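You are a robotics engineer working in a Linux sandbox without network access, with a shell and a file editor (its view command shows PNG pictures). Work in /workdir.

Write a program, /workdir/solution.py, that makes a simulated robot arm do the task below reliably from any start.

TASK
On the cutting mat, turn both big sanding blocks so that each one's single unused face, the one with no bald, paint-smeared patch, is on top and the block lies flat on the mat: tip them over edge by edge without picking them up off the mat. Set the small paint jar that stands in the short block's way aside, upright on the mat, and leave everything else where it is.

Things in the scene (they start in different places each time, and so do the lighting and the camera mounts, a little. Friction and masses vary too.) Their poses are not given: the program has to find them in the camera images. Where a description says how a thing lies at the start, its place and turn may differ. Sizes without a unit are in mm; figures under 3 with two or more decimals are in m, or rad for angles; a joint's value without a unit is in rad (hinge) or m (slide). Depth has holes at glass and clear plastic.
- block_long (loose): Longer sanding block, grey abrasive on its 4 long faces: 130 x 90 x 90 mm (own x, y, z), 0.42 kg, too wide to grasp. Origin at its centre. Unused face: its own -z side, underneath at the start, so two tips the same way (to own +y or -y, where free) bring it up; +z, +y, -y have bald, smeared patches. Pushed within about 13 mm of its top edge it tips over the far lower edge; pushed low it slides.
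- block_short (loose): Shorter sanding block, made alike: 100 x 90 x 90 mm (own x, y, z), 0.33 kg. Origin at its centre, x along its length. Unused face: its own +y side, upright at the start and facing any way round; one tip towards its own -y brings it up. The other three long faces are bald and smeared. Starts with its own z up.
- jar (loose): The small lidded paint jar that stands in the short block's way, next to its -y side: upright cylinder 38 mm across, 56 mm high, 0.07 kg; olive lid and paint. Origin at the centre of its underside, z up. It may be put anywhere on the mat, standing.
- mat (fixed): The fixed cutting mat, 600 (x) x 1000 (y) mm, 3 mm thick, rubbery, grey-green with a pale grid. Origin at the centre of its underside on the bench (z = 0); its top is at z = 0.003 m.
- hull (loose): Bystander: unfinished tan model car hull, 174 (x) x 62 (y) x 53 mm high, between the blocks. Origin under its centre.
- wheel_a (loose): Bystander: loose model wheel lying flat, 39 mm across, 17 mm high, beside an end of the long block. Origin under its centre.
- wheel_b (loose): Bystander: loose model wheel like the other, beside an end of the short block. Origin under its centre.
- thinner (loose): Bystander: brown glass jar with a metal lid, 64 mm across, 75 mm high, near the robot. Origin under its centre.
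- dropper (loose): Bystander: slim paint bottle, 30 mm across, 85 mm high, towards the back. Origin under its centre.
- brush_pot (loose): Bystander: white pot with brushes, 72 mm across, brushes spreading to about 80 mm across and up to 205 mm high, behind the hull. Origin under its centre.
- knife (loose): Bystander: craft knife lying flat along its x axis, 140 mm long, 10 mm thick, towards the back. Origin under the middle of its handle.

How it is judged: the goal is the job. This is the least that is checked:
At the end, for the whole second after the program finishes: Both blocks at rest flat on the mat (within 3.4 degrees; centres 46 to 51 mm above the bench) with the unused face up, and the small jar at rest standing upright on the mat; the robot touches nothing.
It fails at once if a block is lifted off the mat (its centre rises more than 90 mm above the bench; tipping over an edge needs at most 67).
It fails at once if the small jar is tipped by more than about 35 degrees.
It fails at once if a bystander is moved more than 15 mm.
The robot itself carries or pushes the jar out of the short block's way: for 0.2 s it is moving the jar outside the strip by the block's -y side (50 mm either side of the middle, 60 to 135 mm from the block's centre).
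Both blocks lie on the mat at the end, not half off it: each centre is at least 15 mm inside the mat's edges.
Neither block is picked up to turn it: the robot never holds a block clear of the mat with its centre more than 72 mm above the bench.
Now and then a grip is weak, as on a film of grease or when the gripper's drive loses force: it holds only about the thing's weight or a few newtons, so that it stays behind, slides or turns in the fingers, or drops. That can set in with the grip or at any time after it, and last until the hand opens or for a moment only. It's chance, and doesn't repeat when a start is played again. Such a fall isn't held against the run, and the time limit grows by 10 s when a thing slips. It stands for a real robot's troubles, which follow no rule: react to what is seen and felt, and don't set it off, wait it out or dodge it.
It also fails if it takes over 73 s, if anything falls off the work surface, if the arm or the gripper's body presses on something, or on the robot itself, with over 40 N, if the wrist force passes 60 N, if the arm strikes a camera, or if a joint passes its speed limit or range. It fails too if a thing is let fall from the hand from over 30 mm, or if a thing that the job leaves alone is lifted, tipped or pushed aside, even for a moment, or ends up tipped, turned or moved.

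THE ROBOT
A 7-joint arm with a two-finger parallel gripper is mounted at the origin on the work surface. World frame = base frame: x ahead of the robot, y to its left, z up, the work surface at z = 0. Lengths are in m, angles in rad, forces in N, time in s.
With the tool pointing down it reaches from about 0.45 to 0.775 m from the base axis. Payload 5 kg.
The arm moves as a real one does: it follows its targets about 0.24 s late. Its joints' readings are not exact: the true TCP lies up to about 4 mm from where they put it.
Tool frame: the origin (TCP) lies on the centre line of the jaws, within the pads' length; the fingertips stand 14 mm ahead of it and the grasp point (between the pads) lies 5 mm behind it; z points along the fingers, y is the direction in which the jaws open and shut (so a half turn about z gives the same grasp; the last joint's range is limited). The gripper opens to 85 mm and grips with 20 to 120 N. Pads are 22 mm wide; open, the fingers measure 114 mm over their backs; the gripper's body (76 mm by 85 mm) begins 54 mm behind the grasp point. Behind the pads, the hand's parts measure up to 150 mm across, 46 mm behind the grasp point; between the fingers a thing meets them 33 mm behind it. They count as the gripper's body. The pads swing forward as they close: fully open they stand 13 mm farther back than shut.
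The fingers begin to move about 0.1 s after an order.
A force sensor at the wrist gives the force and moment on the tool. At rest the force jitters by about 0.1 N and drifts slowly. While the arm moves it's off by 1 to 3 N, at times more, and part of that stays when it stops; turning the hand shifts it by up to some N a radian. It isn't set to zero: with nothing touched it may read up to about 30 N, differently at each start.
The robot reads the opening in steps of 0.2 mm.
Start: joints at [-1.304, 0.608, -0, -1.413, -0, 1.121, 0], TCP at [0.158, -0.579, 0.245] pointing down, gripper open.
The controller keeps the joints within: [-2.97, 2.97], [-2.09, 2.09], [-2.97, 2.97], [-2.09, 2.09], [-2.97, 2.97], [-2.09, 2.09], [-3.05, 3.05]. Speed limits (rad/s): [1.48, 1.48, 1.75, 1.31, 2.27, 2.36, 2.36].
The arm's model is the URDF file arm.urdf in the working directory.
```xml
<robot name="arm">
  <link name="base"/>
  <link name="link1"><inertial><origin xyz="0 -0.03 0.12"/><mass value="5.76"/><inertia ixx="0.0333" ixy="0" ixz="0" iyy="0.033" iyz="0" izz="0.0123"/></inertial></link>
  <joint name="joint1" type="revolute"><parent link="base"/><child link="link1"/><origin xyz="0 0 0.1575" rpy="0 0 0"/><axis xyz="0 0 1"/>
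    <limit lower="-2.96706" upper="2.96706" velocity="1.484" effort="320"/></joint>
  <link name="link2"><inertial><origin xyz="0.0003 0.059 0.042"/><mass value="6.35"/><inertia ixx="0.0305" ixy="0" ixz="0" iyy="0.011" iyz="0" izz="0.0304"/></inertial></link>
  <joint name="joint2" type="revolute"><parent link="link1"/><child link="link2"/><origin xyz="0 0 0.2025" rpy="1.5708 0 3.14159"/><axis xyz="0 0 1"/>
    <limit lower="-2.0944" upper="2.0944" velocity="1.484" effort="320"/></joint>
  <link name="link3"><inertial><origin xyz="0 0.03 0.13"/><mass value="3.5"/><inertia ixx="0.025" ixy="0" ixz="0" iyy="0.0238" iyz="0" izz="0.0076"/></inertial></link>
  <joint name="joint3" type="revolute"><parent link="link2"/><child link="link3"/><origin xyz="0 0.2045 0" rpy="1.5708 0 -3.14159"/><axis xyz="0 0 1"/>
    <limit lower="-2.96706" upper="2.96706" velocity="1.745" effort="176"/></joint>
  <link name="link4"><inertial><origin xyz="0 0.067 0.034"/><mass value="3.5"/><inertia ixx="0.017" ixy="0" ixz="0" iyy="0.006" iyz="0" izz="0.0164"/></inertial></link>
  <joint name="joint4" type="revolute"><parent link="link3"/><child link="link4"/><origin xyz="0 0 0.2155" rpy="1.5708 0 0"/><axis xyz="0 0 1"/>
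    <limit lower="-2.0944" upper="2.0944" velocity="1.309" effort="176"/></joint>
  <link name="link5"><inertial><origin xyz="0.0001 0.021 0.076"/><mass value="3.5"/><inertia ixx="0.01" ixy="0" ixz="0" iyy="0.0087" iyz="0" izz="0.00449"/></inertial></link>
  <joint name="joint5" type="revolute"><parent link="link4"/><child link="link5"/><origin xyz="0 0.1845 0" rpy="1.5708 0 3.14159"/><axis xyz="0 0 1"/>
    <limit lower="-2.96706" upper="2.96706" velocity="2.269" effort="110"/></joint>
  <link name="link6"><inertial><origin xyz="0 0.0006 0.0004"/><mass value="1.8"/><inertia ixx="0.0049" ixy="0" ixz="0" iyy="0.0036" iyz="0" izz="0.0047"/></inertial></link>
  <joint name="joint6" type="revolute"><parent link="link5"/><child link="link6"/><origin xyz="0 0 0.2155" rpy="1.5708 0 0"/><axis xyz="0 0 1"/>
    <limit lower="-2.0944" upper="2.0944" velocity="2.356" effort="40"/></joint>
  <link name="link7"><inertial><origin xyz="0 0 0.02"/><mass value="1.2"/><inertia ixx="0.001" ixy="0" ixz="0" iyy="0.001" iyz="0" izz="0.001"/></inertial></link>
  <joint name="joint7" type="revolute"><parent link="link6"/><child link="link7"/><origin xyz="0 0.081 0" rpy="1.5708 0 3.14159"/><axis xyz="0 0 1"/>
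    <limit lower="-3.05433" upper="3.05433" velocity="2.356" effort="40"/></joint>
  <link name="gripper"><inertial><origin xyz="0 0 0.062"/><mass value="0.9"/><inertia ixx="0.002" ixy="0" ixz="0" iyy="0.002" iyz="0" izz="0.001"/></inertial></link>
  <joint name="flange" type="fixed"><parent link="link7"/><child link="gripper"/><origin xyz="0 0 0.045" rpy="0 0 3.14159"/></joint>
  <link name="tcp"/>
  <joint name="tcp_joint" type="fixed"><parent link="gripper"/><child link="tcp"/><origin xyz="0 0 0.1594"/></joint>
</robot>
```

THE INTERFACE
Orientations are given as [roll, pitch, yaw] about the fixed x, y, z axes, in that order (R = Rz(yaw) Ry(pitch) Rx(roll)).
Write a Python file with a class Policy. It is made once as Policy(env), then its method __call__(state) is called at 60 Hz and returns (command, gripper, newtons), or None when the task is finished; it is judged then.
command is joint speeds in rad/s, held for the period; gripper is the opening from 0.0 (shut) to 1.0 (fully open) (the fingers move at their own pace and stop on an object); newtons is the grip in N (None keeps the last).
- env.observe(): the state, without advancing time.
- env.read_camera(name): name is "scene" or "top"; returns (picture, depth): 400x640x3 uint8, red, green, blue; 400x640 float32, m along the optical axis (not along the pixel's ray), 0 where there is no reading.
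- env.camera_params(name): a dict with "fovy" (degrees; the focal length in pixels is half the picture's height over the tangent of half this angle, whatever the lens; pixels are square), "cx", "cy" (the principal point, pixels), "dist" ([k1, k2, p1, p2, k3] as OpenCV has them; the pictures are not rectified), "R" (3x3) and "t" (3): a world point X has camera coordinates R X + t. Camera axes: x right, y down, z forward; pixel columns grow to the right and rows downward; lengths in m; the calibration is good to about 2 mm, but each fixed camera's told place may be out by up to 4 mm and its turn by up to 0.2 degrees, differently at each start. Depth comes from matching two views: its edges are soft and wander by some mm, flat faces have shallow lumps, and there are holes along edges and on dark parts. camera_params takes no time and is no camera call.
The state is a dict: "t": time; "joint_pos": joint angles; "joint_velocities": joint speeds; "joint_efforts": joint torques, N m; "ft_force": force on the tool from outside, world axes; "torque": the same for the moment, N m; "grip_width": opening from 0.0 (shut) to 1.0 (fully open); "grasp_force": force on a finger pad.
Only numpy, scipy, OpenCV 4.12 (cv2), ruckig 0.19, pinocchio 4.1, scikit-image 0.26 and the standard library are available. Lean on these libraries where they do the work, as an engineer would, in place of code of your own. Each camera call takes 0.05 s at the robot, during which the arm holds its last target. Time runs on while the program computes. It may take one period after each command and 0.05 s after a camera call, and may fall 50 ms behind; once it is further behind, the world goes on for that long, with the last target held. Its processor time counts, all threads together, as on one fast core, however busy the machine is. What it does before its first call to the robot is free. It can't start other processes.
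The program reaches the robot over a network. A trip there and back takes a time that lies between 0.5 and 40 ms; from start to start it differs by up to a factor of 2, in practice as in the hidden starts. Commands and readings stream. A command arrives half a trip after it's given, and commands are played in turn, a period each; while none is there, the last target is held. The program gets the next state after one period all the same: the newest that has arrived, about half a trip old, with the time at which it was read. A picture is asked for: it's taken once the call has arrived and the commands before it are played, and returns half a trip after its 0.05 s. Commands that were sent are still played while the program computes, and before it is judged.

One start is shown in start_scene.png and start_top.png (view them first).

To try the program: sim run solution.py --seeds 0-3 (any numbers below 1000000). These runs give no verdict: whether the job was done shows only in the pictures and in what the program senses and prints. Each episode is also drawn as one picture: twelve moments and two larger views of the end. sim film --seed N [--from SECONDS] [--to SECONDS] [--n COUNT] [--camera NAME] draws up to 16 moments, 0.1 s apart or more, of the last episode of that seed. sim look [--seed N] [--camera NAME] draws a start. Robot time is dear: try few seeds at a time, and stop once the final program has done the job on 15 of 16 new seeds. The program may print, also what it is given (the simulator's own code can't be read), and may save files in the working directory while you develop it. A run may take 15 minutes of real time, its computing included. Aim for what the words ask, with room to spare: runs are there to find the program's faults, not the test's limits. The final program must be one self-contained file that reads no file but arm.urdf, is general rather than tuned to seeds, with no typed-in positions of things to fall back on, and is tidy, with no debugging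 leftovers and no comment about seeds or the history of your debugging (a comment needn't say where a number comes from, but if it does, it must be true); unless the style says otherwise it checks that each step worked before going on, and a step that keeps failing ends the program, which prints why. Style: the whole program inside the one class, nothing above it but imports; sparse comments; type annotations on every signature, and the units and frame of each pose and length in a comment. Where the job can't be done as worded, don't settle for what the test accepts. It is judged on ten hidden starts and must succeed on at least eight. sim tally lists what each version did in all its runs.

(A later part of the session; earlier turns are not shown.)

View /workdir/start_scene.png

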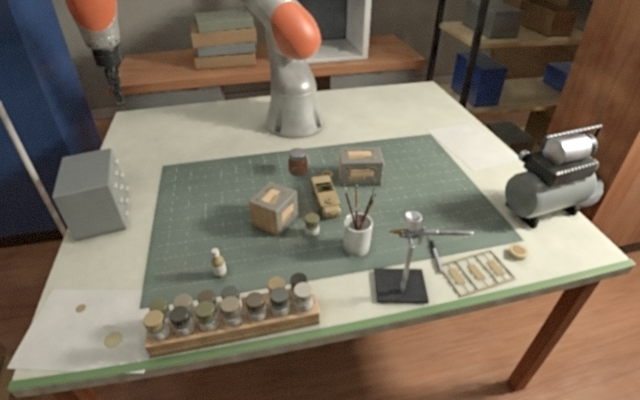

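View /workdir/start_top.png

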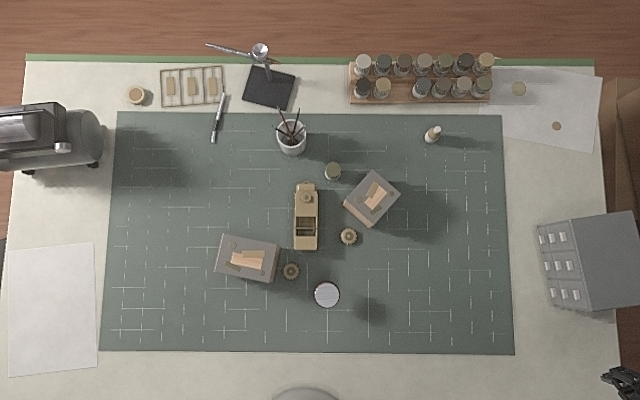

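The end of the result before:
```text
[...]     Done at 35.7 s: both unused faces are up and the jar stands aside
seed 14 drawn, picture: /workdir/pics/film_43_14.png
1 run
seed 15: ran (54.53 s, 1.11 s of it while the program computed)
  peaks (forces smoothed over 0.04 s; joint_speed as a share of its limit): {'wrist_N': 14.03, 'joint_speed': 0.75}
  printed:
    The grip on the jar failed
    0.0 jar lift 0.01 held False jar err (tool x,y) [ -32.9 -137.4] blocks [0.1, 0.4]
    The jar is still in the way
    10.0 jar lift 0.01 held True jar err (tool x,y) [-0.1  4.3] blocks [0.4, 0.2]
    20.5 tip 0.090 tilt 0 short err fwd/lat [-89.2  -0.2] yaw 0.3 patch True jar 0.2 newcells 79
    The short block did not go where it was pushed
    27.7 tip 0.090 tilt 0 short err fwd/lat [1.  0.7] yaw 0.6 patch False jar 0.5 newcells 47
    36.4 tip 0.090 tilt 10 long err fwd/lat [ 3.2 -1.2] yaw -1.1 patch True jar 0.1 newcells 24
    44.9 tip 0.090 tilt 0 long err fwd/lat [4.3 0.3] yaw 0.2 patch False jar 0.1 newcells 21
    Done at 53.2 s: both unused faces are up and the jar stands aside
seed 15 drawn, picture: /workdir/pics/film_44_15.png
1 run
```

```bash
cd /workdir; cat solution.py | sed -n 1,330p; awk 'length>120{print FILENAME": "FNR": "length}' solution.py
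```

```bash
cd /workdir; sed -n '330,$p' solution.py
```

```text
from collections.abc import Callable, Generator
from dataclasses import dataclass, replace
from itertools import product
from typing import Any

import cv2
import numpy as np
import pinocchio as pin
import ruckig
from scipy import ndimage, optimize, sparse
from scipy.spatial import ConvexHull
from scipy.spatial.transform import Rotation


class Policy:
    """Sets the jar aside, then tips both blocks until their unused faces are up.

    Every action is planned from a fresh look with the top camera and checked by the next one.
    Lengths are in m, angles in rad, forces in N, times in s. Poses are in the world frame unless noted.
    """

    Command = tuple[np.ndarray, float, float]
    Script = Generator[Command, None, Any]
    Top = tuple[np.ndarray, np.ndarray, float]  # centre (world xy, m), direction of the shorter side (world), area (m^2)

    class Failure(Exception):
        pass

    @dataclass
    class Block:
        name: str
        length: float  # m
        goal: int  # tips along `axis`, modulo 4, that bring the unused face up
        centre: np.ndarray  # world xy, m
        axis: np.ndarray  # world xy unit vector across the block's length
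        tips: int = 0

    @dataclass
    class Push:
        start: np.ndarray  # block centre before, world xy, m
        end: np.ndarray  # block centre after, world xy, m
        tips: int  # +1 or -1 along the block's axis, 0 for a slide
        rotation: np.ndarray  # tool orientation, world
        path: np.ndarray  # TCP positions, world, m

    @dataclass
    class Move:
        offset: np.ndarray  # lattice steps
        tips: int
        cost: np.ndarray  # from each lattice point
        choice: np.ndarray  # which of `hands` to use from each lattice point
        hands: list[tuple[np.ndarray, np.ndarray]]  # tool orientation and TCP path from under the block; world axes, m

    DT = 1 / 60  # s
    MAT_TOP = 0.003  # world z, m
    MAT_HALF = np.array([0.3, 0.5])  # mat frame xy, m
    SIDE = 0.09  # block cross-section, m
    JAR_RADIUS, JAR_HEIGHT = 0.019, 0.056  # m
    KNIFE_LENGTH = 0.14  # m
    WHEEL_TOP, BOTTLE_TOP, BRUSH_TOP = 0.02, 0.088, 0.208  # world z, m

    STROKE = 0.085  # full jaw opening, m
    FINGERTIP, PAD_HALF = 0.014, 0.011  # tool z and x of the fingertips' edge, m
    WRIST_TO_TCP, SHOULDER_Z, UPPER_ARM, FOREARM = 0.2854, 0.36, 0.42, 0.40  # m
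    WRIST_RANGE = (0.43, 0.785)  # from the base axis, m
    TRAVEL_Z = 0.28  # TCP world z, m
    PARK_AZIMUTH, PARK_RADIUS = 1.2, 0.55  # about the base axis: rad, m

    GRASP_Z = 0.044  # TCP world z, m
    GRIP_FORCE = 20.0  # N
    JAR_OPENING, SLIDE_OPENING = 0.07, 0.055  # m
    STANDOFF = 0.02  # fingers to block face before a push, m
    TIP_HEIGHTS = (0.071, 0.078)  # first and last contact up the pushed face, block frame, m
    TIP_ANGLE = np.radians(58)  # past the balance point at 45 degrees
    SLIDE_POSES = ((15, 0.04), (25, 0.04), (0, 0.052))  # lean in degrees, contact's world z in m
    BUMP_FORCE = 20.0  # N

    CELL = 0.003  # map cell, m
    MAP_ORIGIN = np.array([0.1, -0.7])  # world xy of cell (0, 0), m
    MAP_SHAPE = (300, 467)
    LAYERS = np.r_[0.005:0.11:0.01, 0.13, 0.16, 0.19, 0.22]  # world z of the clearance maps, m
    LATTICE = 0.015  # spacing of the block positions searched, m

    def __init__(self, env: Any) -> None:
        self.model = pin.buildModelFromUrdf("arm.urdf")
        self.data = self.model.createData()
        self.tcp = self.model.getFrameId("tcp")
        self.max_speed = 0.75 * self.model.velocityLimit  # rad/s
        self.cells = self.MAP_ORIGIN + self.CELL * np.moveaxis(np.indices(self.MAP_SHAPE), 0, -1)  # world xy, m
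        self.env = env
        self._calibrate(np.eye(3))
        self.state = env.observe()
        self.target = np.array(self.state["joint_pos"])  # rad
        self.opening = self.STROKE  # m
        self.force_zero = np.zeros(3)  # world, N
        self.mat_centre, self.mat_axes = np.zeros(2), np.eye(2)  # world xy, m; unit vectors as columns
        self.bystanders = np.zeros(self.MAP_SHAPE, np.float32)  # world z of their tops, m
        self.blocks: list[Policy.Block] = []
        self.jar = np.zeros(2)  # world xy, m
        self.script = self._job()

    def __call__(self, state: dict) -> Command | None:
        self.state = state
        try:
            return next(self.script, None)
        except self.Failure as failure:
            print(f"Stopped at {state['t']:.1f} s: {failure}")
            return None

    # ---- The job

    def _job(self) -> Script:
        self._survey()
        order, lanes = self._plan_job()
        yield from self._set_jar_aside(lanes)
        for block in order:
            yield from self._turn(block)
        for block in self.blocks:
            if self._shows_patch(block):
                raise self.Failure(f"the {block.name} block still shows a worn face")
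        yield from self._settle()
        print(f"Done at {self.state['t']:.1f} s: both unused faces are up and the jar stands aside")

    def _set_jar_aside(self, lanes: np.ndarray) -> Script:
        for _ in range(4):
            rotation, spot, lift = self._plan_jar(lanes)
            carried = yield from self._carry_jar(rotation, spot, lift)
            yield from self._park()
            self._update(spot if carried else self.jar)
            if self._sample(lanes, self.jar) > self.JAR_RADIUS + 0.015:
                return
            print("The jar is still in the way")
        raise self.Failure("the jar could not be set aside")

    def _turn(self, block: Block) -> Script:
        misses = 0
        for _ in range(9):
            if block.tips % 4 == block.goal:
                return
            _, pushes = self._plan_block(block, self.blocks, self.jar)
            if not pushes:
                raise self.Failure(f"no free way to turn the {block.name} block")
            push = pushes[0]
            yield from self._push(push)
            yield from self._park()
            self._update(self.jar)
            tips = round((block.centre - push.start) @ block.axis / self.SIDE) if push.tips else 0
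            block.tips += tips
            if tips != push.tips or np.linalg.norm(block.centre - push.end) > 0.03:
                print(f"The {block.name} block did not go where it was pushed")
                misses += 1
                if misses == 3:
                    break
        if block.tips % 4 != block.goal:
            raise self.Failure(f"the {block.name} block does not turn as planned")

    def _carry_jar(self, rotation: np.ndarray, spot: np.ndarray, lift: float) -> Script:
        """Takes the jar to `spot` (world xy, m), `lift` (m) above the mat. Returns whether it stayed in the hand."""
        grasp = np.r_[self.jar, self.GRASP_Z]  # TCP, world, m
        self.opening = self.JAR_OPENING
        held = yield from self._descend(grasp, rotation)
        if held:
            yield from self._set_jaws(0.0)
            held = not self._grip_failed()
        if held:
            over = self.GRASP_Z + lift  # world z, m
            for xy in (self.jar, spot):
                held = held and (yield from self._follow([np.r_[xy, over]], 0.1, self._carry_fault))
                yield from self._settle(0.002)
            here = self._pose(self.target).translation[:2]  # world xy, m
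            if self._pose(self.target).translation[2] > self.GRASP_Z + 0.02:
                yield from self._follow([np.r_[here, self.GRASP_Z + 0.015]], 0.08, self._bumped)
            self.force_zero = self.state["ft_force"]
            yield from self._follow([np.r_[here, self.GRASP_Z + 0.0005]], 0.015, self._touched_down)
            yield from self._settle(0.0005)
        if not held:
            print("The grip on the jar failed")
        yield from self._set_jaws(self.JAR_OPENING)
        yield from self._rise()
        return held

    def _push(self, push: Push) -> Script:
        self.opening = 0.0 if push.tips else self.SLIDE_OPENING
        if (yield from self._descend(push.path[0], push.rotation)):
            yield from self._follow(push.path[1:], 0.07, self._bumped)
            yield from self._settle(0.002)
            if not push.tips:
                back = 0.01 * self._unit(push.path[0] - push.path[-1])  # world, m
                yield from self._follow([self._pose(self.target).translation + back], 0.1)
                yield from self._settle(0.003)
        yield from self._rise()

    # ---- What is felt

    def _bumped(self) -> bool:
        return np.linalg.norm(self.state["ft_force"] - self.force_zero) > self.BUMP_FORCE

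    def _touched_down(self) -> bool:
        return self.state["ft_force"][2] - self.force_zero[2] > 5.0

    def _grip_failed(self) -> bool:
        misfit = abs(self.state["grip_width"] * self.STROKE - 2 * self.JAR_RADIUS)  # m
        return misfit > 0.007 or self.state["grasp_force"] < 0.3 * self.GRIP_FORCE

    def _carry_fault(self) -> bool:
        return self._grip_failed() or self._bumped()

    # ---- Motion

    def _pose(self, joints: np.ndarray) -> pin.SE3:
        pin.framesForwardKinematics(self.model, self.data, joints)
        return self.data.oMf[self.tcp].copy()

    def _solve(self, position: np.ndarray, rotation: np.ndarray, joints: np.ndarray) -> np.ndarray:
        """Joint angles near `joints` for a TCP pose (world, m), with joint 3 left as it is."""
        free = [0, 1, 3, 4, 5, 6]
        joints = joints.copy()
        for _ in range(60):
            pose = self._pose(joints)
            error = np.r_[position - pose.translation, pin.log3(rotation @ pose.rotation.T)]
            if np.linalg.norm(error) < 1e-5:
                if np.all(np.abs(joints) < self.model.upperPositionLimit - 0.02):
                    return joints
                break
            jacobian = pin.computeFrameJacobian(self.model, self.data, joints, self.tcp, pin.LOCAL_WORLD_ALIGNED)
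            step = np.linalg.lstsq(jacobian[:, free], error, rcond=1e-4)[0]
            joints[free] += step * min(1.0, 0.3 / np.abs(step).max())
        raise self.Failure(f"the arm cannot reach {position.round(3)}")

    def _send(self, joints: np.ndarray) -> Command:
        speed = np.clip((joints - self.target) / self.DT, -self.max_speed, self.max_speed)
        self.target = self.target + speed * self.DT
        return speed, self.opening / self.STROKE, self.GRIP_FORCE

    def _profile(self, start: np.ndarray, end: np.ndarray, speed: np.ndarray, accel: float) -> list[np.ndarray]:
        """Jerk-limited samples from rest to rest, one per period, in the units of the arguments."""
        count = len(start)
        request, trajectory = ruckig.InputParameter(count), ruckig.Trajectory(count)
        request.current_position, request.target_position = list(start), list(end)
        request.max_velocity = list(speed)
        request.max_acceleration, request.max_jerk = [accel] * count, [10 * accel] * count
        ruckig.Ruckig(count).calculate(request, trajectory)
        times = np.arange(self.DT, trajectory.duration, self.DT)
        return [np.array(trajectory.at_time(t)[0]) for t in times] + [end]

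    def _travel(self, xy: np.ndarray, rotation: np.ndarray) -> Script:
        """Swings to `xy` (world, m) at travel height, with whichever half turn of the hand is nearer."""
        guess = np.array([np.arctan2(xy[1], xy[0]), 0.6, 0.0, -1.4, 0.0, 1.14, 0.0])
        if self._pose(guess).rotation[:, 0] @ rotation[:, 0] < 0:
            rotation = rotation * [-1, -1, 1]
        goal = self._solve(np.r_[xy, self.TRAVEL_Z], rotation, guess)
        for joints in self._profile(self.target, goal, self.max_speed, 3.5):
            yield self._send(joints)

    def _follow(self, points: Any, speed: float, stop: Callable[[], bool] | None = None) -> Script:
        """Takes the TCP through `points` (world, m) at up to `speed` (m/s). Returns False if `stop` cut it short."""
        pose = self._pose(self.target)
        corners = np.vstack([pose.translation, points])
        along = np.r_[0, np.cumsum(np.linalg.norm(np.diff(corners, axis=0), axis=1))]  # m
        knots = np.linspace(0, along[-1] + 1e-6, int(along[-1] / 0.004) + 2)
        path = [self.target]
        for knot in knots[1:]:
            path.append(self._solve(np.array([np.interp(knot, along, c) for c in corners.T]), pose.rotation, path[-1]))
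        path = np.array(path)
        load = np.abs(np.diff(path, axis=0) / self.max_speed).max() / knots[1]  # share of the joint speeds per m/s
        for (done,) in self._profile(knots[:1], knots[-1:], np.array([speed / max(1.0, load * speed)]), 1.0):
            if stop and stop():
                self.target = yield from self._halt()
                return False
            yield self._send(np.array([np.interp(done, knots, joint) for joint in path.T]))
        return True

    def _halt(self) -> Script:
        """Draws the target, which leads the arm, back to where the arm is now."""
        joints = np.array(self.state["joint_pos"])
        while np.abs(joints - self.target).max() > 1e-9:
            yield self._send(joints)
        return joints

    def _settle(self, tolerance: float = 0.001) -> Script:
        """Waits until the TCP is within `tolerance` (m) of its target."""
        goal = self._pose(self.target).translation
        for _ in range(45):
            if np.linalg.norm(self._pose(np.array(self.state["joint_pos"])).translation - goal) < tolerance:
                return
            yield self._send(self.target)

    def _set_jaws(self, opening: float) -> Script:
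        """Orders `opening` (m) and waits for the fingers to stop."""
        self.opening = opening
        widths = []  # m
        while len(widths) < 20 or (np.ptp(widths[-8:]) > 0.0003 and len(widths) < 120):
            yield self._send(self.target)
            widths.append(self.state["grip_width"] * self.STROKE)

    def _descend(self, position: np.ndarray, rotation: np.ndarray) -> Script:
        """Lowers the TCP onto `position` (world, m) from straight above. Returns whether the way was free."""
        yield from self._travel(position[:2], rotation)
        yield from self._settle(0.02)
        self.force_zero = self.state["ft_force"]
        free = yield from self._follow([position], 0.2, self._bumped)
        yield from self._settle()
        return free and not self._bumped()

    def _rise(self) -> Script:
        yield from self._follow([np.r_[self._pose(self.target).translation[:2], self.TRAVEL_Z]], 0.35)
        yield from self._settle(0.03)

    def _park(self) -> Script:
        """Swings out of the camera's view of the mat, to the nearer side."""
        azimuth = np.copysign(self.PARK_AZIMUTH, self.target[0])
        outward = np.array([np.cos(azimuth), np.sin(azimuth)])
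        yield from self._travel(self.PARK_RADIUS * outward, self._tool_rotations(outward, [0], [0])[0])
        yield from self._settle(0.03)

    # ---- Geometry

    @staticmethod
    def _unit(vector: np.ndarray) -> np.ndarray:
        return vector / np.linalg.norm(vector)

    @staticmethod
    def _across(direction: np.ndarray) -> np.ndarray:
        return np.array([-direction[1], direction[0]])

    @staticmethod
    def _tilt(rotation: np.ndarray) -> float:
        """Angle (rad) of a tool orientation (world) from straight down."""
        return np.arccos(np.clip(-rotation[2, 2], -1, 1))

solution.py: 24: 121
```

```text

    def _footprint(self, block: Block, count: int = 2) -> np.ndarray:
        """A grid of `count` by `count` points under the block, from its centre (world axes, m)."""
        grid = np.array(list(product(np.linspace(-0.5, 0.5, count), repeat=2)))
        return grid @ np.array([self.SIDE * block.axis, block.length * self._across(block.axis)])

    def _jar_rim(self) -> np.ndarray:
        """Points round the jar, from its centre (world axes, m)."""
        angles = np.linspace(0, 2 * np.pi, 16, endpoint=False)
        return self.JAR_RADIUS * np.c_[np.cos(angles), np.sin(angles)]

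    def _inside_mat(self, xy: np.ndarray) -> np.ndarray:
        """How far (m) points (world xy, m) lie inside the mat's edges."""
        return (self.MAT_HALF - np.abs((xy - self.mat_centre) @ self.mat_axes)).min(-1)

    def _index(self, xy: np.ndarray) -> tuple[np.ndarray, np.ndarray]:
        """Map rows and columns of points (world xy, m)."""
        row, column = ((xy[..., i] - self.MAP_ORIGIN[i]) / self.CELL + 0.5 for i in (0, 1))
        return row.astype(int).clip(0, self.MAP_SHAPE[0] - 1), column.astype(int).clip(0, self.MAP_SHAPE[1] - 1)

    def _sample(self, image: np.ndarray, xy: np.ndarray) -> np.ndarray:
        return image[self._index(xy)]

    def _mask(self, xy: np.ndarray) -> np.ndarray:
        """The map cells within the convex hull of points (world xy, m)."""
        hull = cv2.convexHull(np.column_stack(self._index(xy)[::-1]).astype(np.int32))
        return cv2.fillConvexPoly(np.zeros(self.MAP_SHAPE, np.uint8), hull, 1) > 0

    def _distance_to(self, mask: np.ndarray) -> np.ndarray:
        """Distance (m) of every map cell from the mask."""
        return self.CELL * cv2.distanceTransform((~mask).astype(np.uint8), cv2.DIST_L2, 5)

    def _tool_rotations(self, forward: np.ndarray, leans: Any, rolls: Any) -> np.ndarray:
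        """Downward tool orientations (world) with tool x along `forward`, for each lean and roll in degrees.

        A positive lean points the fingers towards `forward`; a roll points them sideways.
        """
        down = np.column_stack([np.r_[forward, 0], np.r_[-self._across(forward), 0], [0, 0, -1]])
        return down @ Rotation.from_euler("yx", list(product(leans, rolls)), degrees=True).as_matrix()

    def _hand(self, opening: float) -> np.ndarray:
        """Points on the outline of the hand and wrist (tool frame, m) at a jaw opening (m)."""
        backs, knuckles = opening / 2 + 0.0145, 0.067 + 0.008 * opening / self.STROKE
        sections = [  # z, half extent in x, half extent in y
            (self.FINGERTIP, self.PAD_HALF, backs),
            (-0.030, 0.020, (backs + knuckles) / 2),
            (-0.051, 0.020, knuckles),
            (-0.059, 0.038, 0.043),
            (-0.160, 0.050, 0.050),
            (-0.220, 0.070, 0.070),
        ]
        ring = [(i, j) for i, j in product((-1, 0, 1), repeat=2) if i or j]
        return np.array([(i * x, j * y, z) for z, x, y in sections for i, j in ring])

    def _reachable(self, tcp: np.ndarray, rotation: np.ndarray) -> np.ndarray:
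        """Whether TCP positions (world, m) keep the elbow in range and the wrist clear of its singularity."""
        wrist = tcp - self.WRIST_TO_TCP * rotation[:, 2]
        radius, rise = np.hypot(wrist[..., 0], wrist[..., 1]) + 1e-9, wrist[..., 2] - self.SHOULDER_Z
        span = np.hypot(radius, rise)
        cosine = (span**2 + self.FOREARM**2 - self.UPPER_ARM**2) / (2 * self.FOREARM * span)
        forearm_slant = np.arcsin(cosine.clip(-1, 1)) + np.arctan2(rise, radius)
        tool_slant = np.arcsin(wrist[..., :2] @ rotation[:2, 2] / radius)
        return (radius > self.WRIST_RANGE[0]) & (radius < self.WRIST_RANGE[1]) & (forearm_slant - tool_slant > 0.2)

    # ---- Planning

    def _clearances(self, blocks: list[Block], jar: np.ndarray | None) -> np.ndarray:
        """For each layer, the distance (m) of every map cell from whatever stands higher than the layer."""
        heights = self.bystanders.copy()
        for block in blocks:
            heights[self._mask(block.centre + self._footprint(block))] = self.MAT_TOP + self.SIDE
        if jar is not None:
            heights[self._mask(jar + self._jar_rim())] = self.MAT_TOP + self.JAR_HEIGHT
        return np.array([self._distance_to(heights > layer) for layer in self.LAYERS])

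    def _room(self, clearances: np.ndarray, xy: np.ndarray, points: np.ndarray) -> np.ndarray:
        """Least clearance (m) of a body's `points` (world, m) when shifted by each of `xy` (world, m)."""
        layers = (np.searchsorted(self.LAYERS, points[:, 2] - 0.007) - 1).clip(0)
        shifted = xy.astype(np.float32)[..., None, :] + points[:, :2].astype(np.float32)
        return clearances[(layers, *self._index(shifted))].min(-1)

    @staticmethod
    def _risk(room: np.ndarray, ample: float) -> np.ndarray:
        """The cost of a clearance (m) that is less than `ample` (m), on the scale where one tip costs 1."""
        return np.where(room < 0.003, np.inf, 6 * np.maximum(1 - room / ample, 0) ** 2)

    def _hand_cost(
        self, clearances: np.ndarray, xy: np.ndarray, path: np.ndarray, rotation: np.ndarray, opening: float
    ) -> np.ndarray:
        """The cost of having the TCP at the points of `path` (world, m) shifted by each of `xy` (world, m)."""
        tcp = np.concatenate([xy, 0 * xy[..., :1]], -1)[..., None, :] + path
        able = self._reachable(tcp, rotation).all(-1)
        points = (path[:, None] + self._hand(opening) @ rotation.T).reshape(-1, 3)
        cost = np.full(able.shape, np.inf)
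        cost[able] = self._risk(self._room(clearances, xy[able], points), 0.024)
        return cost

    def _push_path(self, direction: np.ndarray, ahead: np.ndarray, z: np.ndarray, rotation: np.ndarray) -> np.ndarray:
        """TCP positions (world axes, m) that put the fingertips' leading edge at `ahead` along `direction` and `z`."""
        return np.c_[np.outer(ahead, direction), z] - rotation @ [self.PAD_HALF, 0, self.FINGERTIP]

    def _tip_path(self, direction: np.ndarray, rotation: np.ndarray, standoff: float) -> np.ndarray:
        """TCP positions (world axes, m, from under the block's centre) that tip it over its far lower edge.

        The fingertips start `standoff` (m) from the near face, then follow it round that edge while creeping up it.
        """
        angle = np.linspace(0, self.TIP_ANGLE, 20)
        height = np.linspace(*self.TIP_HEIGHTS, 20)
        overhang = np.arcsin(-rotation[:2, 2] @ direction)  # fingers leaning over the block meet its top edge first
        depth = self.SIDE + (self.SIDE - height) * np.tan(np.maximum(overhang - angle, 0))
        ahead = self.SIDE / 2 - depth * np.cos(angle) + height * np.sin(angle)
        z = self.MAT_TOP + depth * np.sin(angle) + height * np.cos(angle)
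        return self._push_path(direction, np.r_[ahead[0] - standoff, ahead], np.r_[z[0], z], rotation)

    def _tip_move(
        self, clearances: np.ndarray, centres: np.ndarray, rest: np.ndarray, step: np.ndarray, direction: np.ndarray
    ) -> Move:
        """A tip along `direction` from each of `centres` (world xy, m), each with the hand pose that suits it."""
        offset = step * round(self.SIDE / self.LATTICE)
        landing = self._ahead(rest, offset)
        options = [
            (0.6 * self._tilt(rotation) + extra + 20 * abs(side), rotation, standoff, side)
            for rotation in self._tool_rotations(direction, (0, 12, 24, -10, -20, -30), (0, 15, -15))
            for standoff, extra in ((self.STANDOFF, 0.0), (0.6 * self.STANDOFF, 0.8))
            for side in (0.0, 0.025, -0.025)  # contact off the middle of the face, m
        ]
        cost, choice, hands = np.full(rest.shape, np.inf), np.zeros(rest.shape, int), []
        for index in np.argsort([option[0] for option in options]):
            base, rotation, standoff, side = options[index]
            path = self._tip_path(direction, rotation, standoff) + np.r_[side * self._across(direction), 0]
            wanting = np.isfinite(landing) & (cost > base + 0.05)
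            trial = np.full(rest.shape, np.inf)
            trial[wanting] = base + self._hand_cost(clearances, centres[wanting], path[::10], rotation, 0.0)
            choice[trial < cost] = len(hands)
            cost = np.minimum(cost, trial)
            hands.append((rotation, path))
        return self.Move(offset, int(step[0]), 1 + landing + cost, choice, hands)

    def _slide_moves(
        self, clearances: np.ndarray, centres: np.ndarray, rest: np.ndarray, step: np.ndarray, face: np.ndarray
    ) -> list[Move]:
        """Slides of every length from each of `centres` (world xy, m), pushing low with spread fingers.

        `face` leads from the middle of the pushed face to the block's centre (world axes, m).
        """
        direction = self._unit(face)
        leans, heights = zip(*self.SLIDE_POSES)
        rotations = self._tool_rotations(direction, leans, (0,))
        ahead = np.array([-self.STANDOFF, 0]) - np.linalg.norm(face)  # m
        paths = [self._push_path(direction, ahead, np.full(2, z), rotation) for z, rotation in zip(heights, rotations)]
        hand = [self._hand_cost(clearances, centres, p, r, self.SLIDE_OPENING) for r, p in zip(rotations, paths)]
        worst, moves = np.array(hand), []
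        for count in range(1, 17):
            worst = np.maximum(worst, [self._ahead(np.maximum(option, rest), count * step) for option in hand])
            travel = np.outer([0, count * self.LATTICE], np.r_[direction, 0])  # world, m
            hands = [(rotation, path + travel) for rotation, path in zip(rotations, paths)]
            moves.append(self.Move(count * step, 0, 1.4 + 0.04 * count + worst.min(0), worst.argmin(0), hands))
        return moves

    @staticmethod
    def _ahead(cost: np.ndarray, offset: np.ndarray) -> np.ndarray:
        """For each lattice point, the cost `offset` steps further on."""
        return ndimage.shift(cost, -offset, order=0, cval=np.inf)

    def _plan_block(self, block: Block, blocks: list[Block], jar: np.ndarray | None) -> tuple[float, list[Push]]:
        """The cheapest series of tips, and of slides where room is short, that turns the block, with its cost."""
        clearances = self._clearances([other for other in blocks if other.name != block.name], jar)
        cost, pushes = self._search(block, clearances, 0)
        if cost > len(pushes) + 1.4:
            return self._search(block, clearances, 16)
        return cost, pushes

    def _search(self, block: Block, clearances: np.ndarray, width: int) -> tuple[float, list[Push]]:
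        """Shortest path over the block's tip count and its places on a lattice `width` steps to either side."""
        basis = np.array([block.axis, self._across(block.axis)])
        centres = block.centre + self.LATTICE * np.moveaxis(np.mgrid[-18:19, -width : width + 1], 0, -1) @ basis
        footprint = self._footprint(block, 14)
        rest = self._risk(self._room(clearances, centres, np.c_[footprint, np.zeros(len(footprint))]), 0.02)
        overhang = -self._inside_mat(centres[..., None, :] + self._footprint(block)).min(-1)  # m
        rest += np.where(self._inside_mat(centres) < 0.04, np.inf, 30 * overhang.clip(0))
        moves = []
        for step in np.array([(1, 0), (-1, 0), (0, 1), (0, -1)]):
            if step[0]:
                moves.append(self._tip_move(clearances, centres, rest, step, step @ basis))
            if width:
                face = step * [self.SIDE / 2, block.length / 2] @ basis
                moves += self._slide_moves(clearances, centres, rest, step, face)

        edges = []  # from node, to node, cost, move
        for (index, move), tips in product(enumerate(moves), range(4)):
            cells = np.flatnonzero(np.isfinite(move.cost))
            reached = (tips + move.tips) % 4 * rest.size + cells + move.offset @ (rest.shape[1], 1)
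            edges.append((tips * rest.size + cells, reached, move.cost.flat[cells], np.full(len(cells), index)))
        sources, targets, costs, indices = map(np.concatenate, zip(*edges))
        if block.goal == 1:  # three tips the other way are a last resort
            costs = costs + 1.0 * np.array([move.tips < 0 for move in moves])[indices]
        graph = sparse.csr_array((costs, (sources, targets)), shape=(4 * rest.size,) * 2)
        first = block.tips % 4 * rest.size + rest.size // 2
        totals, previous = sparse.csgraph.dijkstra(graph, indices=first, return_predecessors=True)
        node = block.goal * rest.size + totals.reshape(4, -1)[block.goal].argmin()
        total, pushes = totals[node], []
        while previous[node] >= 0:
            move = moves[indices[(sources == previous[node]) & (targets == node)][0]]
            cell = previous[node] % rest.size
            start, end = centres.reshape(-1, 2)[[cell, node % rest.size]]
            rotation, path = move.hands[move.choice.flat[cell]]
            pushes.insert(0, self.Push(start, end, move.tips, rotation, path + np.r_[start, 0]))
            node = previous[node]
        return total, pushes

    def _plan_job(self) -> tuple[list[Block], np.ndarray]:
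        """The order in which to turn the blocks, and each map cell's distance (m) from the ground they will need."""
        options = []
        for first, second in (self.blocks, self.blocks[::-1]):
            cost, pushes = self._plan_block(first, [second], None)
            if pushes:
                more_cost, more = self._plan_block(second, [replace(first, centre=pushes[-1].end)], None)
                if more:
                    options.append((cost + more_cost, [first, second], [pushes, more]))
                    if cost + more_cost < len(pushes + more) + 1 and all(push.tips for push in pushes + more):
                        break
        if not options:
            raise self.Failure("there is no room to turn both blocks")
        _, order, plans = options[np.argmin([option[0] for option in options])]
        needed = np.zeros(self.MAP_SHAPE, bool)
        for block, pushes in zip(order, plans):
            corners = self._footprint(block)
            for push in pushes:
                behind = push.start - 0.04 * self._unit(push.end - push.start)  # room for the fingers
                needed |= self._mask(np.vstack([behind + corners, push.end + corners]))
        short = self.blocks[0]
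        needed |= self._mask(short.centre + self.SIDE * short.axis + self._footprint(short))
        return order, self._distance_to(needed)

    def _plan_jar(self, lanes: np.ndarray) -> tuple[np.ndarray, np.ndarray, float]:
        """Tool orientation (world), a spot for the jar (world xy, m) and the height to carry it at (m)."""
        clearances = self._clearances(self.blocks, None)
        angles = np.radians(np.arange(0, 360, 15))
        headings = np.c_[np.cos(angles), np.sin(angles)]
        distances = np.arange(0, 0.3, 0.015)  # m
        spots = self.jar + headings[:, None] * distances[:, None]
        rim = np.c_[self._jar_rim(), np.zeros(16)]
< truncated 5 characters >   standing = self._risk(self._room(clearances, spots, rim) - 0.01, 0.025) + 3 * distances
        standing += self._risk(self._sample(lanes, spots) - self.JAR_RADIUS - 0.025, 0.035)
        standing[(self._inside_mat(spots) < 0.05) | (distances < 0.04)] = np.inf
        best, choice = np.inf, None
        for lift, extra in ((0.01, 0.0), (0.11, 12.0)):
            if extra >= best:
                break
            jar_cost = self._risk(self._room(clearances, spots, rim + [0, 0, lift]), 0.02)
            for forward in headings[:12]:
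                for rotation in self._tool_rotations(forward, (0, 10, -10, 20, -20, 30, -30), (0,)):
                    low, high = (
                        self._hand_cost(clearances, spots, np.array([[0, 0, z]]), rotation, self.JAR_OPENING)
                        for z in (self.GRASP_Z, self.GRASP_Z + lift)
                    )
                    cost = extra + standing + low[0, 0] + low + self._tilt(rotation)
                    cost += np.maximum.accumulate(np.maximum(high, jar_cost), axis=1)
                    cost += 2 * (headings @ forward)[:, None] ** 2  # along the jaws' axis the pads keep it upright
                    if cost.min() < best:
                        best, choice = cost.min(), (rotation, spots.reshape(-1, 2)[cost.argmin()], lift)
        if choice is None:
            raise self.Failure("there is no free way to move the jar")
        return choice

    # ---- What is seen

    def _calibrate(self, correction: np.ndarray) -> None:
        """Prepares the top camera's rays, turned about the camera by `correction` (world)."""
        camera = self.env.camera_params("top")
        focal = 200 / np.tan(np.radians(camera["fovy"]) / 2)  # pixels
        matrix = np.array([[focal, 0, camera["cx"]], [0, focal, camera["cy"]], [0, 0, 1]])
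        rotation, shift, distortion = (np.asarray(camera[key], float) for key in ("R", "t", "dist"))
        pixels = np.indices((400, 640))[::-1].reshape(2, -1).T.astype(np.float32)
        normalised = cv2.undistortPoints(pixels[:, None].copy(), matrix, distortion).reshape(400, 640, 2)
        self.eye = -rotation.T @ shift  # world, m
        rotation = rotation @ correction.T
        self.rays = np.dstack([normalised, np.ones((400, 640))]) @ rotation  # world, per m of depth
        self.ground = self._meet(self.rays, self.MAT_TOP)  # where each pixel's ray meets the mat, world xy, m
        origin = rotation @ (np.r_[self.MAP_ORIGIN, self.MAT_TOP] - self.eye)  # camera frame, m
        to_camera = np.column_stack([self.CELL * rotation[:, 1], self.CELL * rotation[:, 0], origin])
        self.map_pixels = cv2.initUndistortRectifyMap(
            matrix, distortion, np.linalg.inv(to_camera), np.eye(3), self.MAP_SHAPE[::-1], cv2.CV_32FC1
        )

    def _meet(self, rays: np.ndarray, z: Any) -> np.ndarray:
        """Where rays from the camera reach height `z` (world xy, m)."""
        return self.eye[:2] + rays[..., :2] * ((z - self.eye[2]) / rays[..., 2])[..., None]

    def _to_map(self, image: np.ndarray) -> np.ndarray:
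        return cv2.remap(image.astype(np.float32), *self.map_pixels, cv2.INTER_LINEAR, borderMode=cv2.BORDER_REPLICATE)

    def _seen_at(self, xy: np.ndarray, height: float) -> np.ndarray:
        """Where on the mat (world xy, m) the camera sees points at `xy` (world, m) that are `height` (m) above it."""
        return self._meet(np.c_[xy, np.full(len(xy), self.MAT_TOP + height)] - self.eye, self.MAT_TOP)

    def _silhouette(self, outline: np.ndarray, height: float) -> np.ndarray:
        """Corners (world xy, m) of the part of the mat hidden by a prism with this outline and height (m)."""
        points = np.vstack([outline, self._seen_at(outline, height)])
        return points[ConvexHull(points).vertices]

    def _look(self) -> np.ndarray:
        """Maps greenness relative to the mat, which shadows do not change, and each pixel's world z (m).

        Returns the apparent slope of the mat along world x and y.
        """
        pictures, depths = zip(*(self.env.read_camera("top") for _ in range(3)))
        colour = self._to_map(np.mean(pictures, 0, dtype=np.float32))
        green = (colour[..., 1] - colour[..., 0]) / (colour.sum(-1) + 1)
        green = cv2.GaussianBlur(green, (0, 0), 0.8)
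        within_reach = (np.linalg.norm(self.cells, axis=-1) < self.WRIST_RANGE[1]) & (self.cells[..., 0] > 0.3)
        self.green = green - np.median(green[within_reach])

        readings = np.count_nonzero(depths, axis=0)
        z = self.eye[2] + self.rays[..., 2] * np.sum(depths, 0) / np.maximum(readings, 1)
        basis = np.dstack([self.ground, np.ones_like(z)])
        coarse = np.s_[::4, ::4]
        on_mat = (self._sample(self.green, self.ground[coarse]) > -0.008) & (np.abs(z[coarse]) < 0.02)
        plane = np.linalg.lstsq(basis[coarse][on_mat], z[coarse][on_mat] - self.MAT_TOP, rcond=None)[0]
        self.z = cv2.medianBlur(np.where(readings > 0, z - basis @ plane, self.MAT_TOP).astype(np.float32), 3)
        return plane[:2]

    def _find_mat(self) -> None:
        bare = (self.green > -0.012) & (self._to_map(self.z) < self.MAT_TOP + 0.007)
        labels, count = ndimage.label(cv2.morphologyEx(np.uint8(bare), cv2.MORPH_OPEN, np.ones((13, 13))))
        if not count:
            raise self.Failure("the mat is not in view")
        largest = labels == np.bincount(labels.ravel())[1:].argmax() + 1
        centre, size, degrees = cv2.minAreaRect(self.cells[largest].astype(np.float32))
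        angle = np.radians(degrees + 90 * (size[0] > size[1]))
        if np.abs(np.sort(size) - 2 * self.MAT_HALF).max() > 0.05:
            raise self.Failure("the mat is not recognised")
        self.mat_centre, self.mat_axes = np.array(centre), Rotation.from_euler("z", angle).as_matrix()[:2, :2]

    def _find_tops(self, height: float, band: float, sides: tuple[float, float]) -> list[Top]:
        """Flat tops within `band` (m) of `height` (m) above the mat, with sides in the given range (m)."""
        top = self.MAT_TOP + height
        level = np.uint8(np.abs(self.z - top) < band)
        labels, _ = ndimage.label(cv2.morphologyEx(level, cv2.MORPH_OPEN, np.ones((5, 5))))
        found = []
        for label, window in enumerate(ndimage.find_objects(labels), 1):
            region = labels[window] == label
            if abs(np.percentile(self.z[window][region], 70) - top) > 0.008:
                continue
            centre, size, degrees = cv2.minAreaRect(self._meet(self.rays[window][region], top).astype(np.float32))
            if sides[0] < min(size) and max(size) < sides[1] and self._inside_mat(np.array(centre)) > 0:
                angle = np.radians(degrees + 90 * (size[0] > size[1]))
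                found.append((np.array(centre), np.array([np.cos(angle), np.sin(angle)]), size[0] * size[1]))
        return found

    def _fit(self, centre: np.ndarray, outline: np.ndarray, height: float) -> tuple[np.ndarray, np.ndarray]:
        """Fits an upright prism's silhouette to the colour edges: its centre (world xy, m) and a 2x2 turn."""
        image = self.green.clip(-0.03, 0)

        def turn(angle: float) -> np.ndarray:
            return np.array([[np.cos(angle), -np.sin(angle)], [np.sin(angle), np.cos(angle)]])

        def misfit(change: np.ndarray) -> float:
            corners = self._silhouette(centre + change[:2] + outline @ turn(20 * change[2]).T, height)
            edges = np.roll(corners, -1, 0) - corners
            lengths = np.linalg.norm(edges, axis=1)
            outward = 0.003 * edges[:, ::-1] * [1, -1] / lengths[:, None]
            points = corners + np.linspace(0.1, 0.9, 12)[:, None, None] * edges
            cells = (np.array([points - outward, points + outward]) - self.MAP_ORIGIN) / self.CELL
            inside, outside = ndimage.map_coordinates(image, np.moveaxis(cells, -1, 0), order=1)
            return (inside - outside).mean(0) @ lengths

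        options = {"initial_simplex": np.vstack([np.zeros(3), 0.003 * np.eye(3)]), "xatol": 2e-4, "maxfev": 80}
        change = optimize.minimize(misfit, np.zeros(3), method="Nelder-Mead", options=options).x
        return centre + change[:2], turn(20 * change[2])

    def _find_blocks(self) -> list[Top]:
        """The short block's top, then the long one's."""
        tops = self._find_tops(self.SIDE, 0.012, (0.07, 0.15))
        if len(tops) != 2:
            raise self.Failure(f"{len(tops)} blocks are seen lying flat on the mat instead of 2")
        return tops if tops[0][2] < tops[1][2] else tops[::-1]

    def _find_jar(self, near: np.ndarray) -> np.ndarray:
        """The standing jar's centre (world xy, m), given roughly where to expect it (world xy, m)."""
        lids, doubts = [], []
        for centre, _, area in self._find_tops(self.JAR_HEIGHT, 0.018, (0.024, 0.052)):
            if self._sample(self.bystanders, centre) < self.JAR_HEIGHT / 2:
                # Parts of the hull and the dropper are as high, but smaller and redder than the olive lid.
                colour = self._sample(self.green, self._seen_at(centre + self._jar_rim() / 2, self.JAR_HEIGHT))
                lids.append(centre)
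                doubts.append(np.linalg.norm(centre - near) / 0.1 - np.sqrt(area) / 0.005 - np.median(colour) / 0.005)
        if not lids:
            raise self.Failure("the jar is not seen standing on the mat")
        return self._fit(lids[np.argmin(doubts)], self._jar_rim(), self.JAR_HEIGHT)[0]

    def _place(self, block: Block, centre: np.ndarray, side: np.ndarray) -> None:
        """Updates the block's pose from a top seen at `centre` (world xy, m) with a side along `side` (world)."""
        sides = np.array([side, -side, self._across(side), -self._across(side)])
        block.axis = sides[(sides @ block.axis).argmax()]
        block.centre, turn = self._fit(centre, self._footprint(block), self.SIDE)
        block.axis = turn @ block.axis

    def _survey(self) -> None:
        slope = self._look()
        self._calibrate(Rotation.from_rotvec([-slope[1], slope[0], 0]).as_matrix())  # the mat is level
        self._look()
        self._find_mat()
        short, long = self._find_blocks()
        self.jar = self._find_jar(short[0])
        self.blocks = [  # the jar marks the short block's -y side
            self.Block("short", 0.10, 1, short[0], self._unit(self.jar - short[0])),
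            self.Block("long", 0.13, 2, long[0], long[1]),
        ]
        for block, (centre, side, _) in zip(self.blocks, (short, long)):
            self._place(block, centre, side)
        self._map_bystanders(np.inf)
        self._map_knife()

    def _update(self, jar_near: np.ndarray) -> None:
        """Looks again; `jar_near` (world xy, m) is where the jar is expected."""
        self._look()
        for block, (centre, side, _) in zip(self.blocks, self._find_blocks()):
            self._place(block, centre, side)
        self.jar = self._find_jar(jar_near)
        self._map_bystanders(-0.01)

    def _hidden(self) -> np.ndarray:
        """The map cells that the blocks and the jar, with their blurred edges, hide from the camera."""
        hidden = self._mask(self._silhouette(self.jar + self._jar_rim(), self.JAR_HEIGHT))
        for block in self.blocks:
            hidden |= self._mask(self._silhouette(block.centre + self._footprint(block), self.SIDE))
        return self._distance_to(hidden) < 0.013

    def _map_bystanders(self, margin: float) -> None:
        """Adds what is seen up to `margin` (m) outside the mat, but for the blocks, the jar and the arm."""
        raised = (self.z > self.MAT_TOP + 0.009) & (self.z < 0.3)
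        raised[raised] = self._inside_mat(self.ground[raised]) > -margin
        raised[raised] = ~self._sample(self._hidden(), self.ground[raised])
        raised = cv2.morphologyEx(np.uint8(raised), cv2.MORPH_OPEN, np.ones((3, 3))) > 0
        heights = np.zeros(self.MAP_SHAPE, np.float32)
        np.maximum.at(heights, self._index(self._meet(self.rays[raised], self.z[raised])), self.z[raised])
        heights = cv2.morphologyEx(heights, cv2.MORPH_CLOSE, np.ones((3, 3)))
        self._restore_blurred(heights)
        self.bystanders = np.maximum(self.bystanders, heights)

    def _restore_blurred(self, heights: np.ndarray) -> None:
        """Puts back into a height map (world z, m) what depth blurs away: wheel rims, a nozzle, the brushes."""
        labels, count = ndimage.label((heights > 0) & (self._inside_mat(self.cells) > -0.005))
        tops = ndimage.maximum(heights, labels, np.arange(count + 1))[labels] * (labels > 0)  # world z, m
        wheels = self._distance_to((tops > self.WHEEL_TOP - 0.005) & (tops < self.WHEEL_TOP + 0.01)) < 0.005
        pot_core = self._distance_to(~ndimage.binary_fill_holes(tops > self.BOTTLE_TOP)) > 0.02
        pot = self._distance_to(pot_core) < 0.025
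        for mask, top in ((wheels, self.WHEEL_TOP), (tops > 0.064, self.BOTTLE_TOP), (pot, self.BRUSH_TOP)):
            heights[mask] = np.maximum(heights[mask], top)

    def _map_knife(self) -> None:
        """The knife is hardly above the depth noise: marks the strongest low ridge of its length."""
        z, inside = self._to_map(self.z), self._inside_mat(self.cells)
        bare = (self._distance_to(z > self.MAT_TOP + 0.012) > 0.009) & ~self._hidden()
        signal = z - self.MAT_TOP - 0.3 * self.green.clip(-0.015, 0) * (inside > 0.01)
        weight = bare.astype(np.float32)
        level = cv2.GaussianBlur(np.float32(signal * weight), (0, 0), 5) / (cv2.GaussianBlur(weight, (0, 0), 5) + 1e-6)
        ridge = np.float32((signal - level) * weight * (inside > -0.08))
        half = round(self.KNIFE_LENGTH / 2 / self.CELL)  # cells
        best, ends = -np.inf, None
        for angle in np.radians(np.arange(0, 180, 5)):
            reach = np.round(half * np.array([np.cos(angle), np.sin(angle)])).astype(int)  # rows, columns
            kernel = np.zeros((2 * half + 1,) * 2, np.float32)
            cv2.line(kernel, (half - reach)[::-1].tolist(), (half + reach)[::-1].tolist(), 1.0, 2)
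            score = np.where(inside > -0.03, cv2.filter2D(ridge, -1, kernel / kernel.sum()), -np.inf)
            if score.max() > best:
                best = score.max()
                ends = self.cells.reshape(-1, 2)[score.argmax()] + self.CELL * np.array([reach, -reach])
        knife = self._distance_to(self._mask(ends)) < 0.008
        self.bystanders[knife] = np.maximum(self.bystanders[knife], self.MAT_TOP + 0.01)

    def _shows_patch(self, block: Block) -> bool:
        """Whether the middle of the block's top is redder than its rim, as bald wood is than the abrasive."""
        grid = self._footprint(block, 21).reshape(21, 21, 2)
        middle, face = (
            self._sample(self.green, self._seen_at(block.centre + points.reshape(-1, 2), self.SIDE))
            for points in (grid[7:14, 6:15], grid[2:-2, 2:-2])
        )
        return np.percentile(face, 75) - np.median(middle) > 0.015
```

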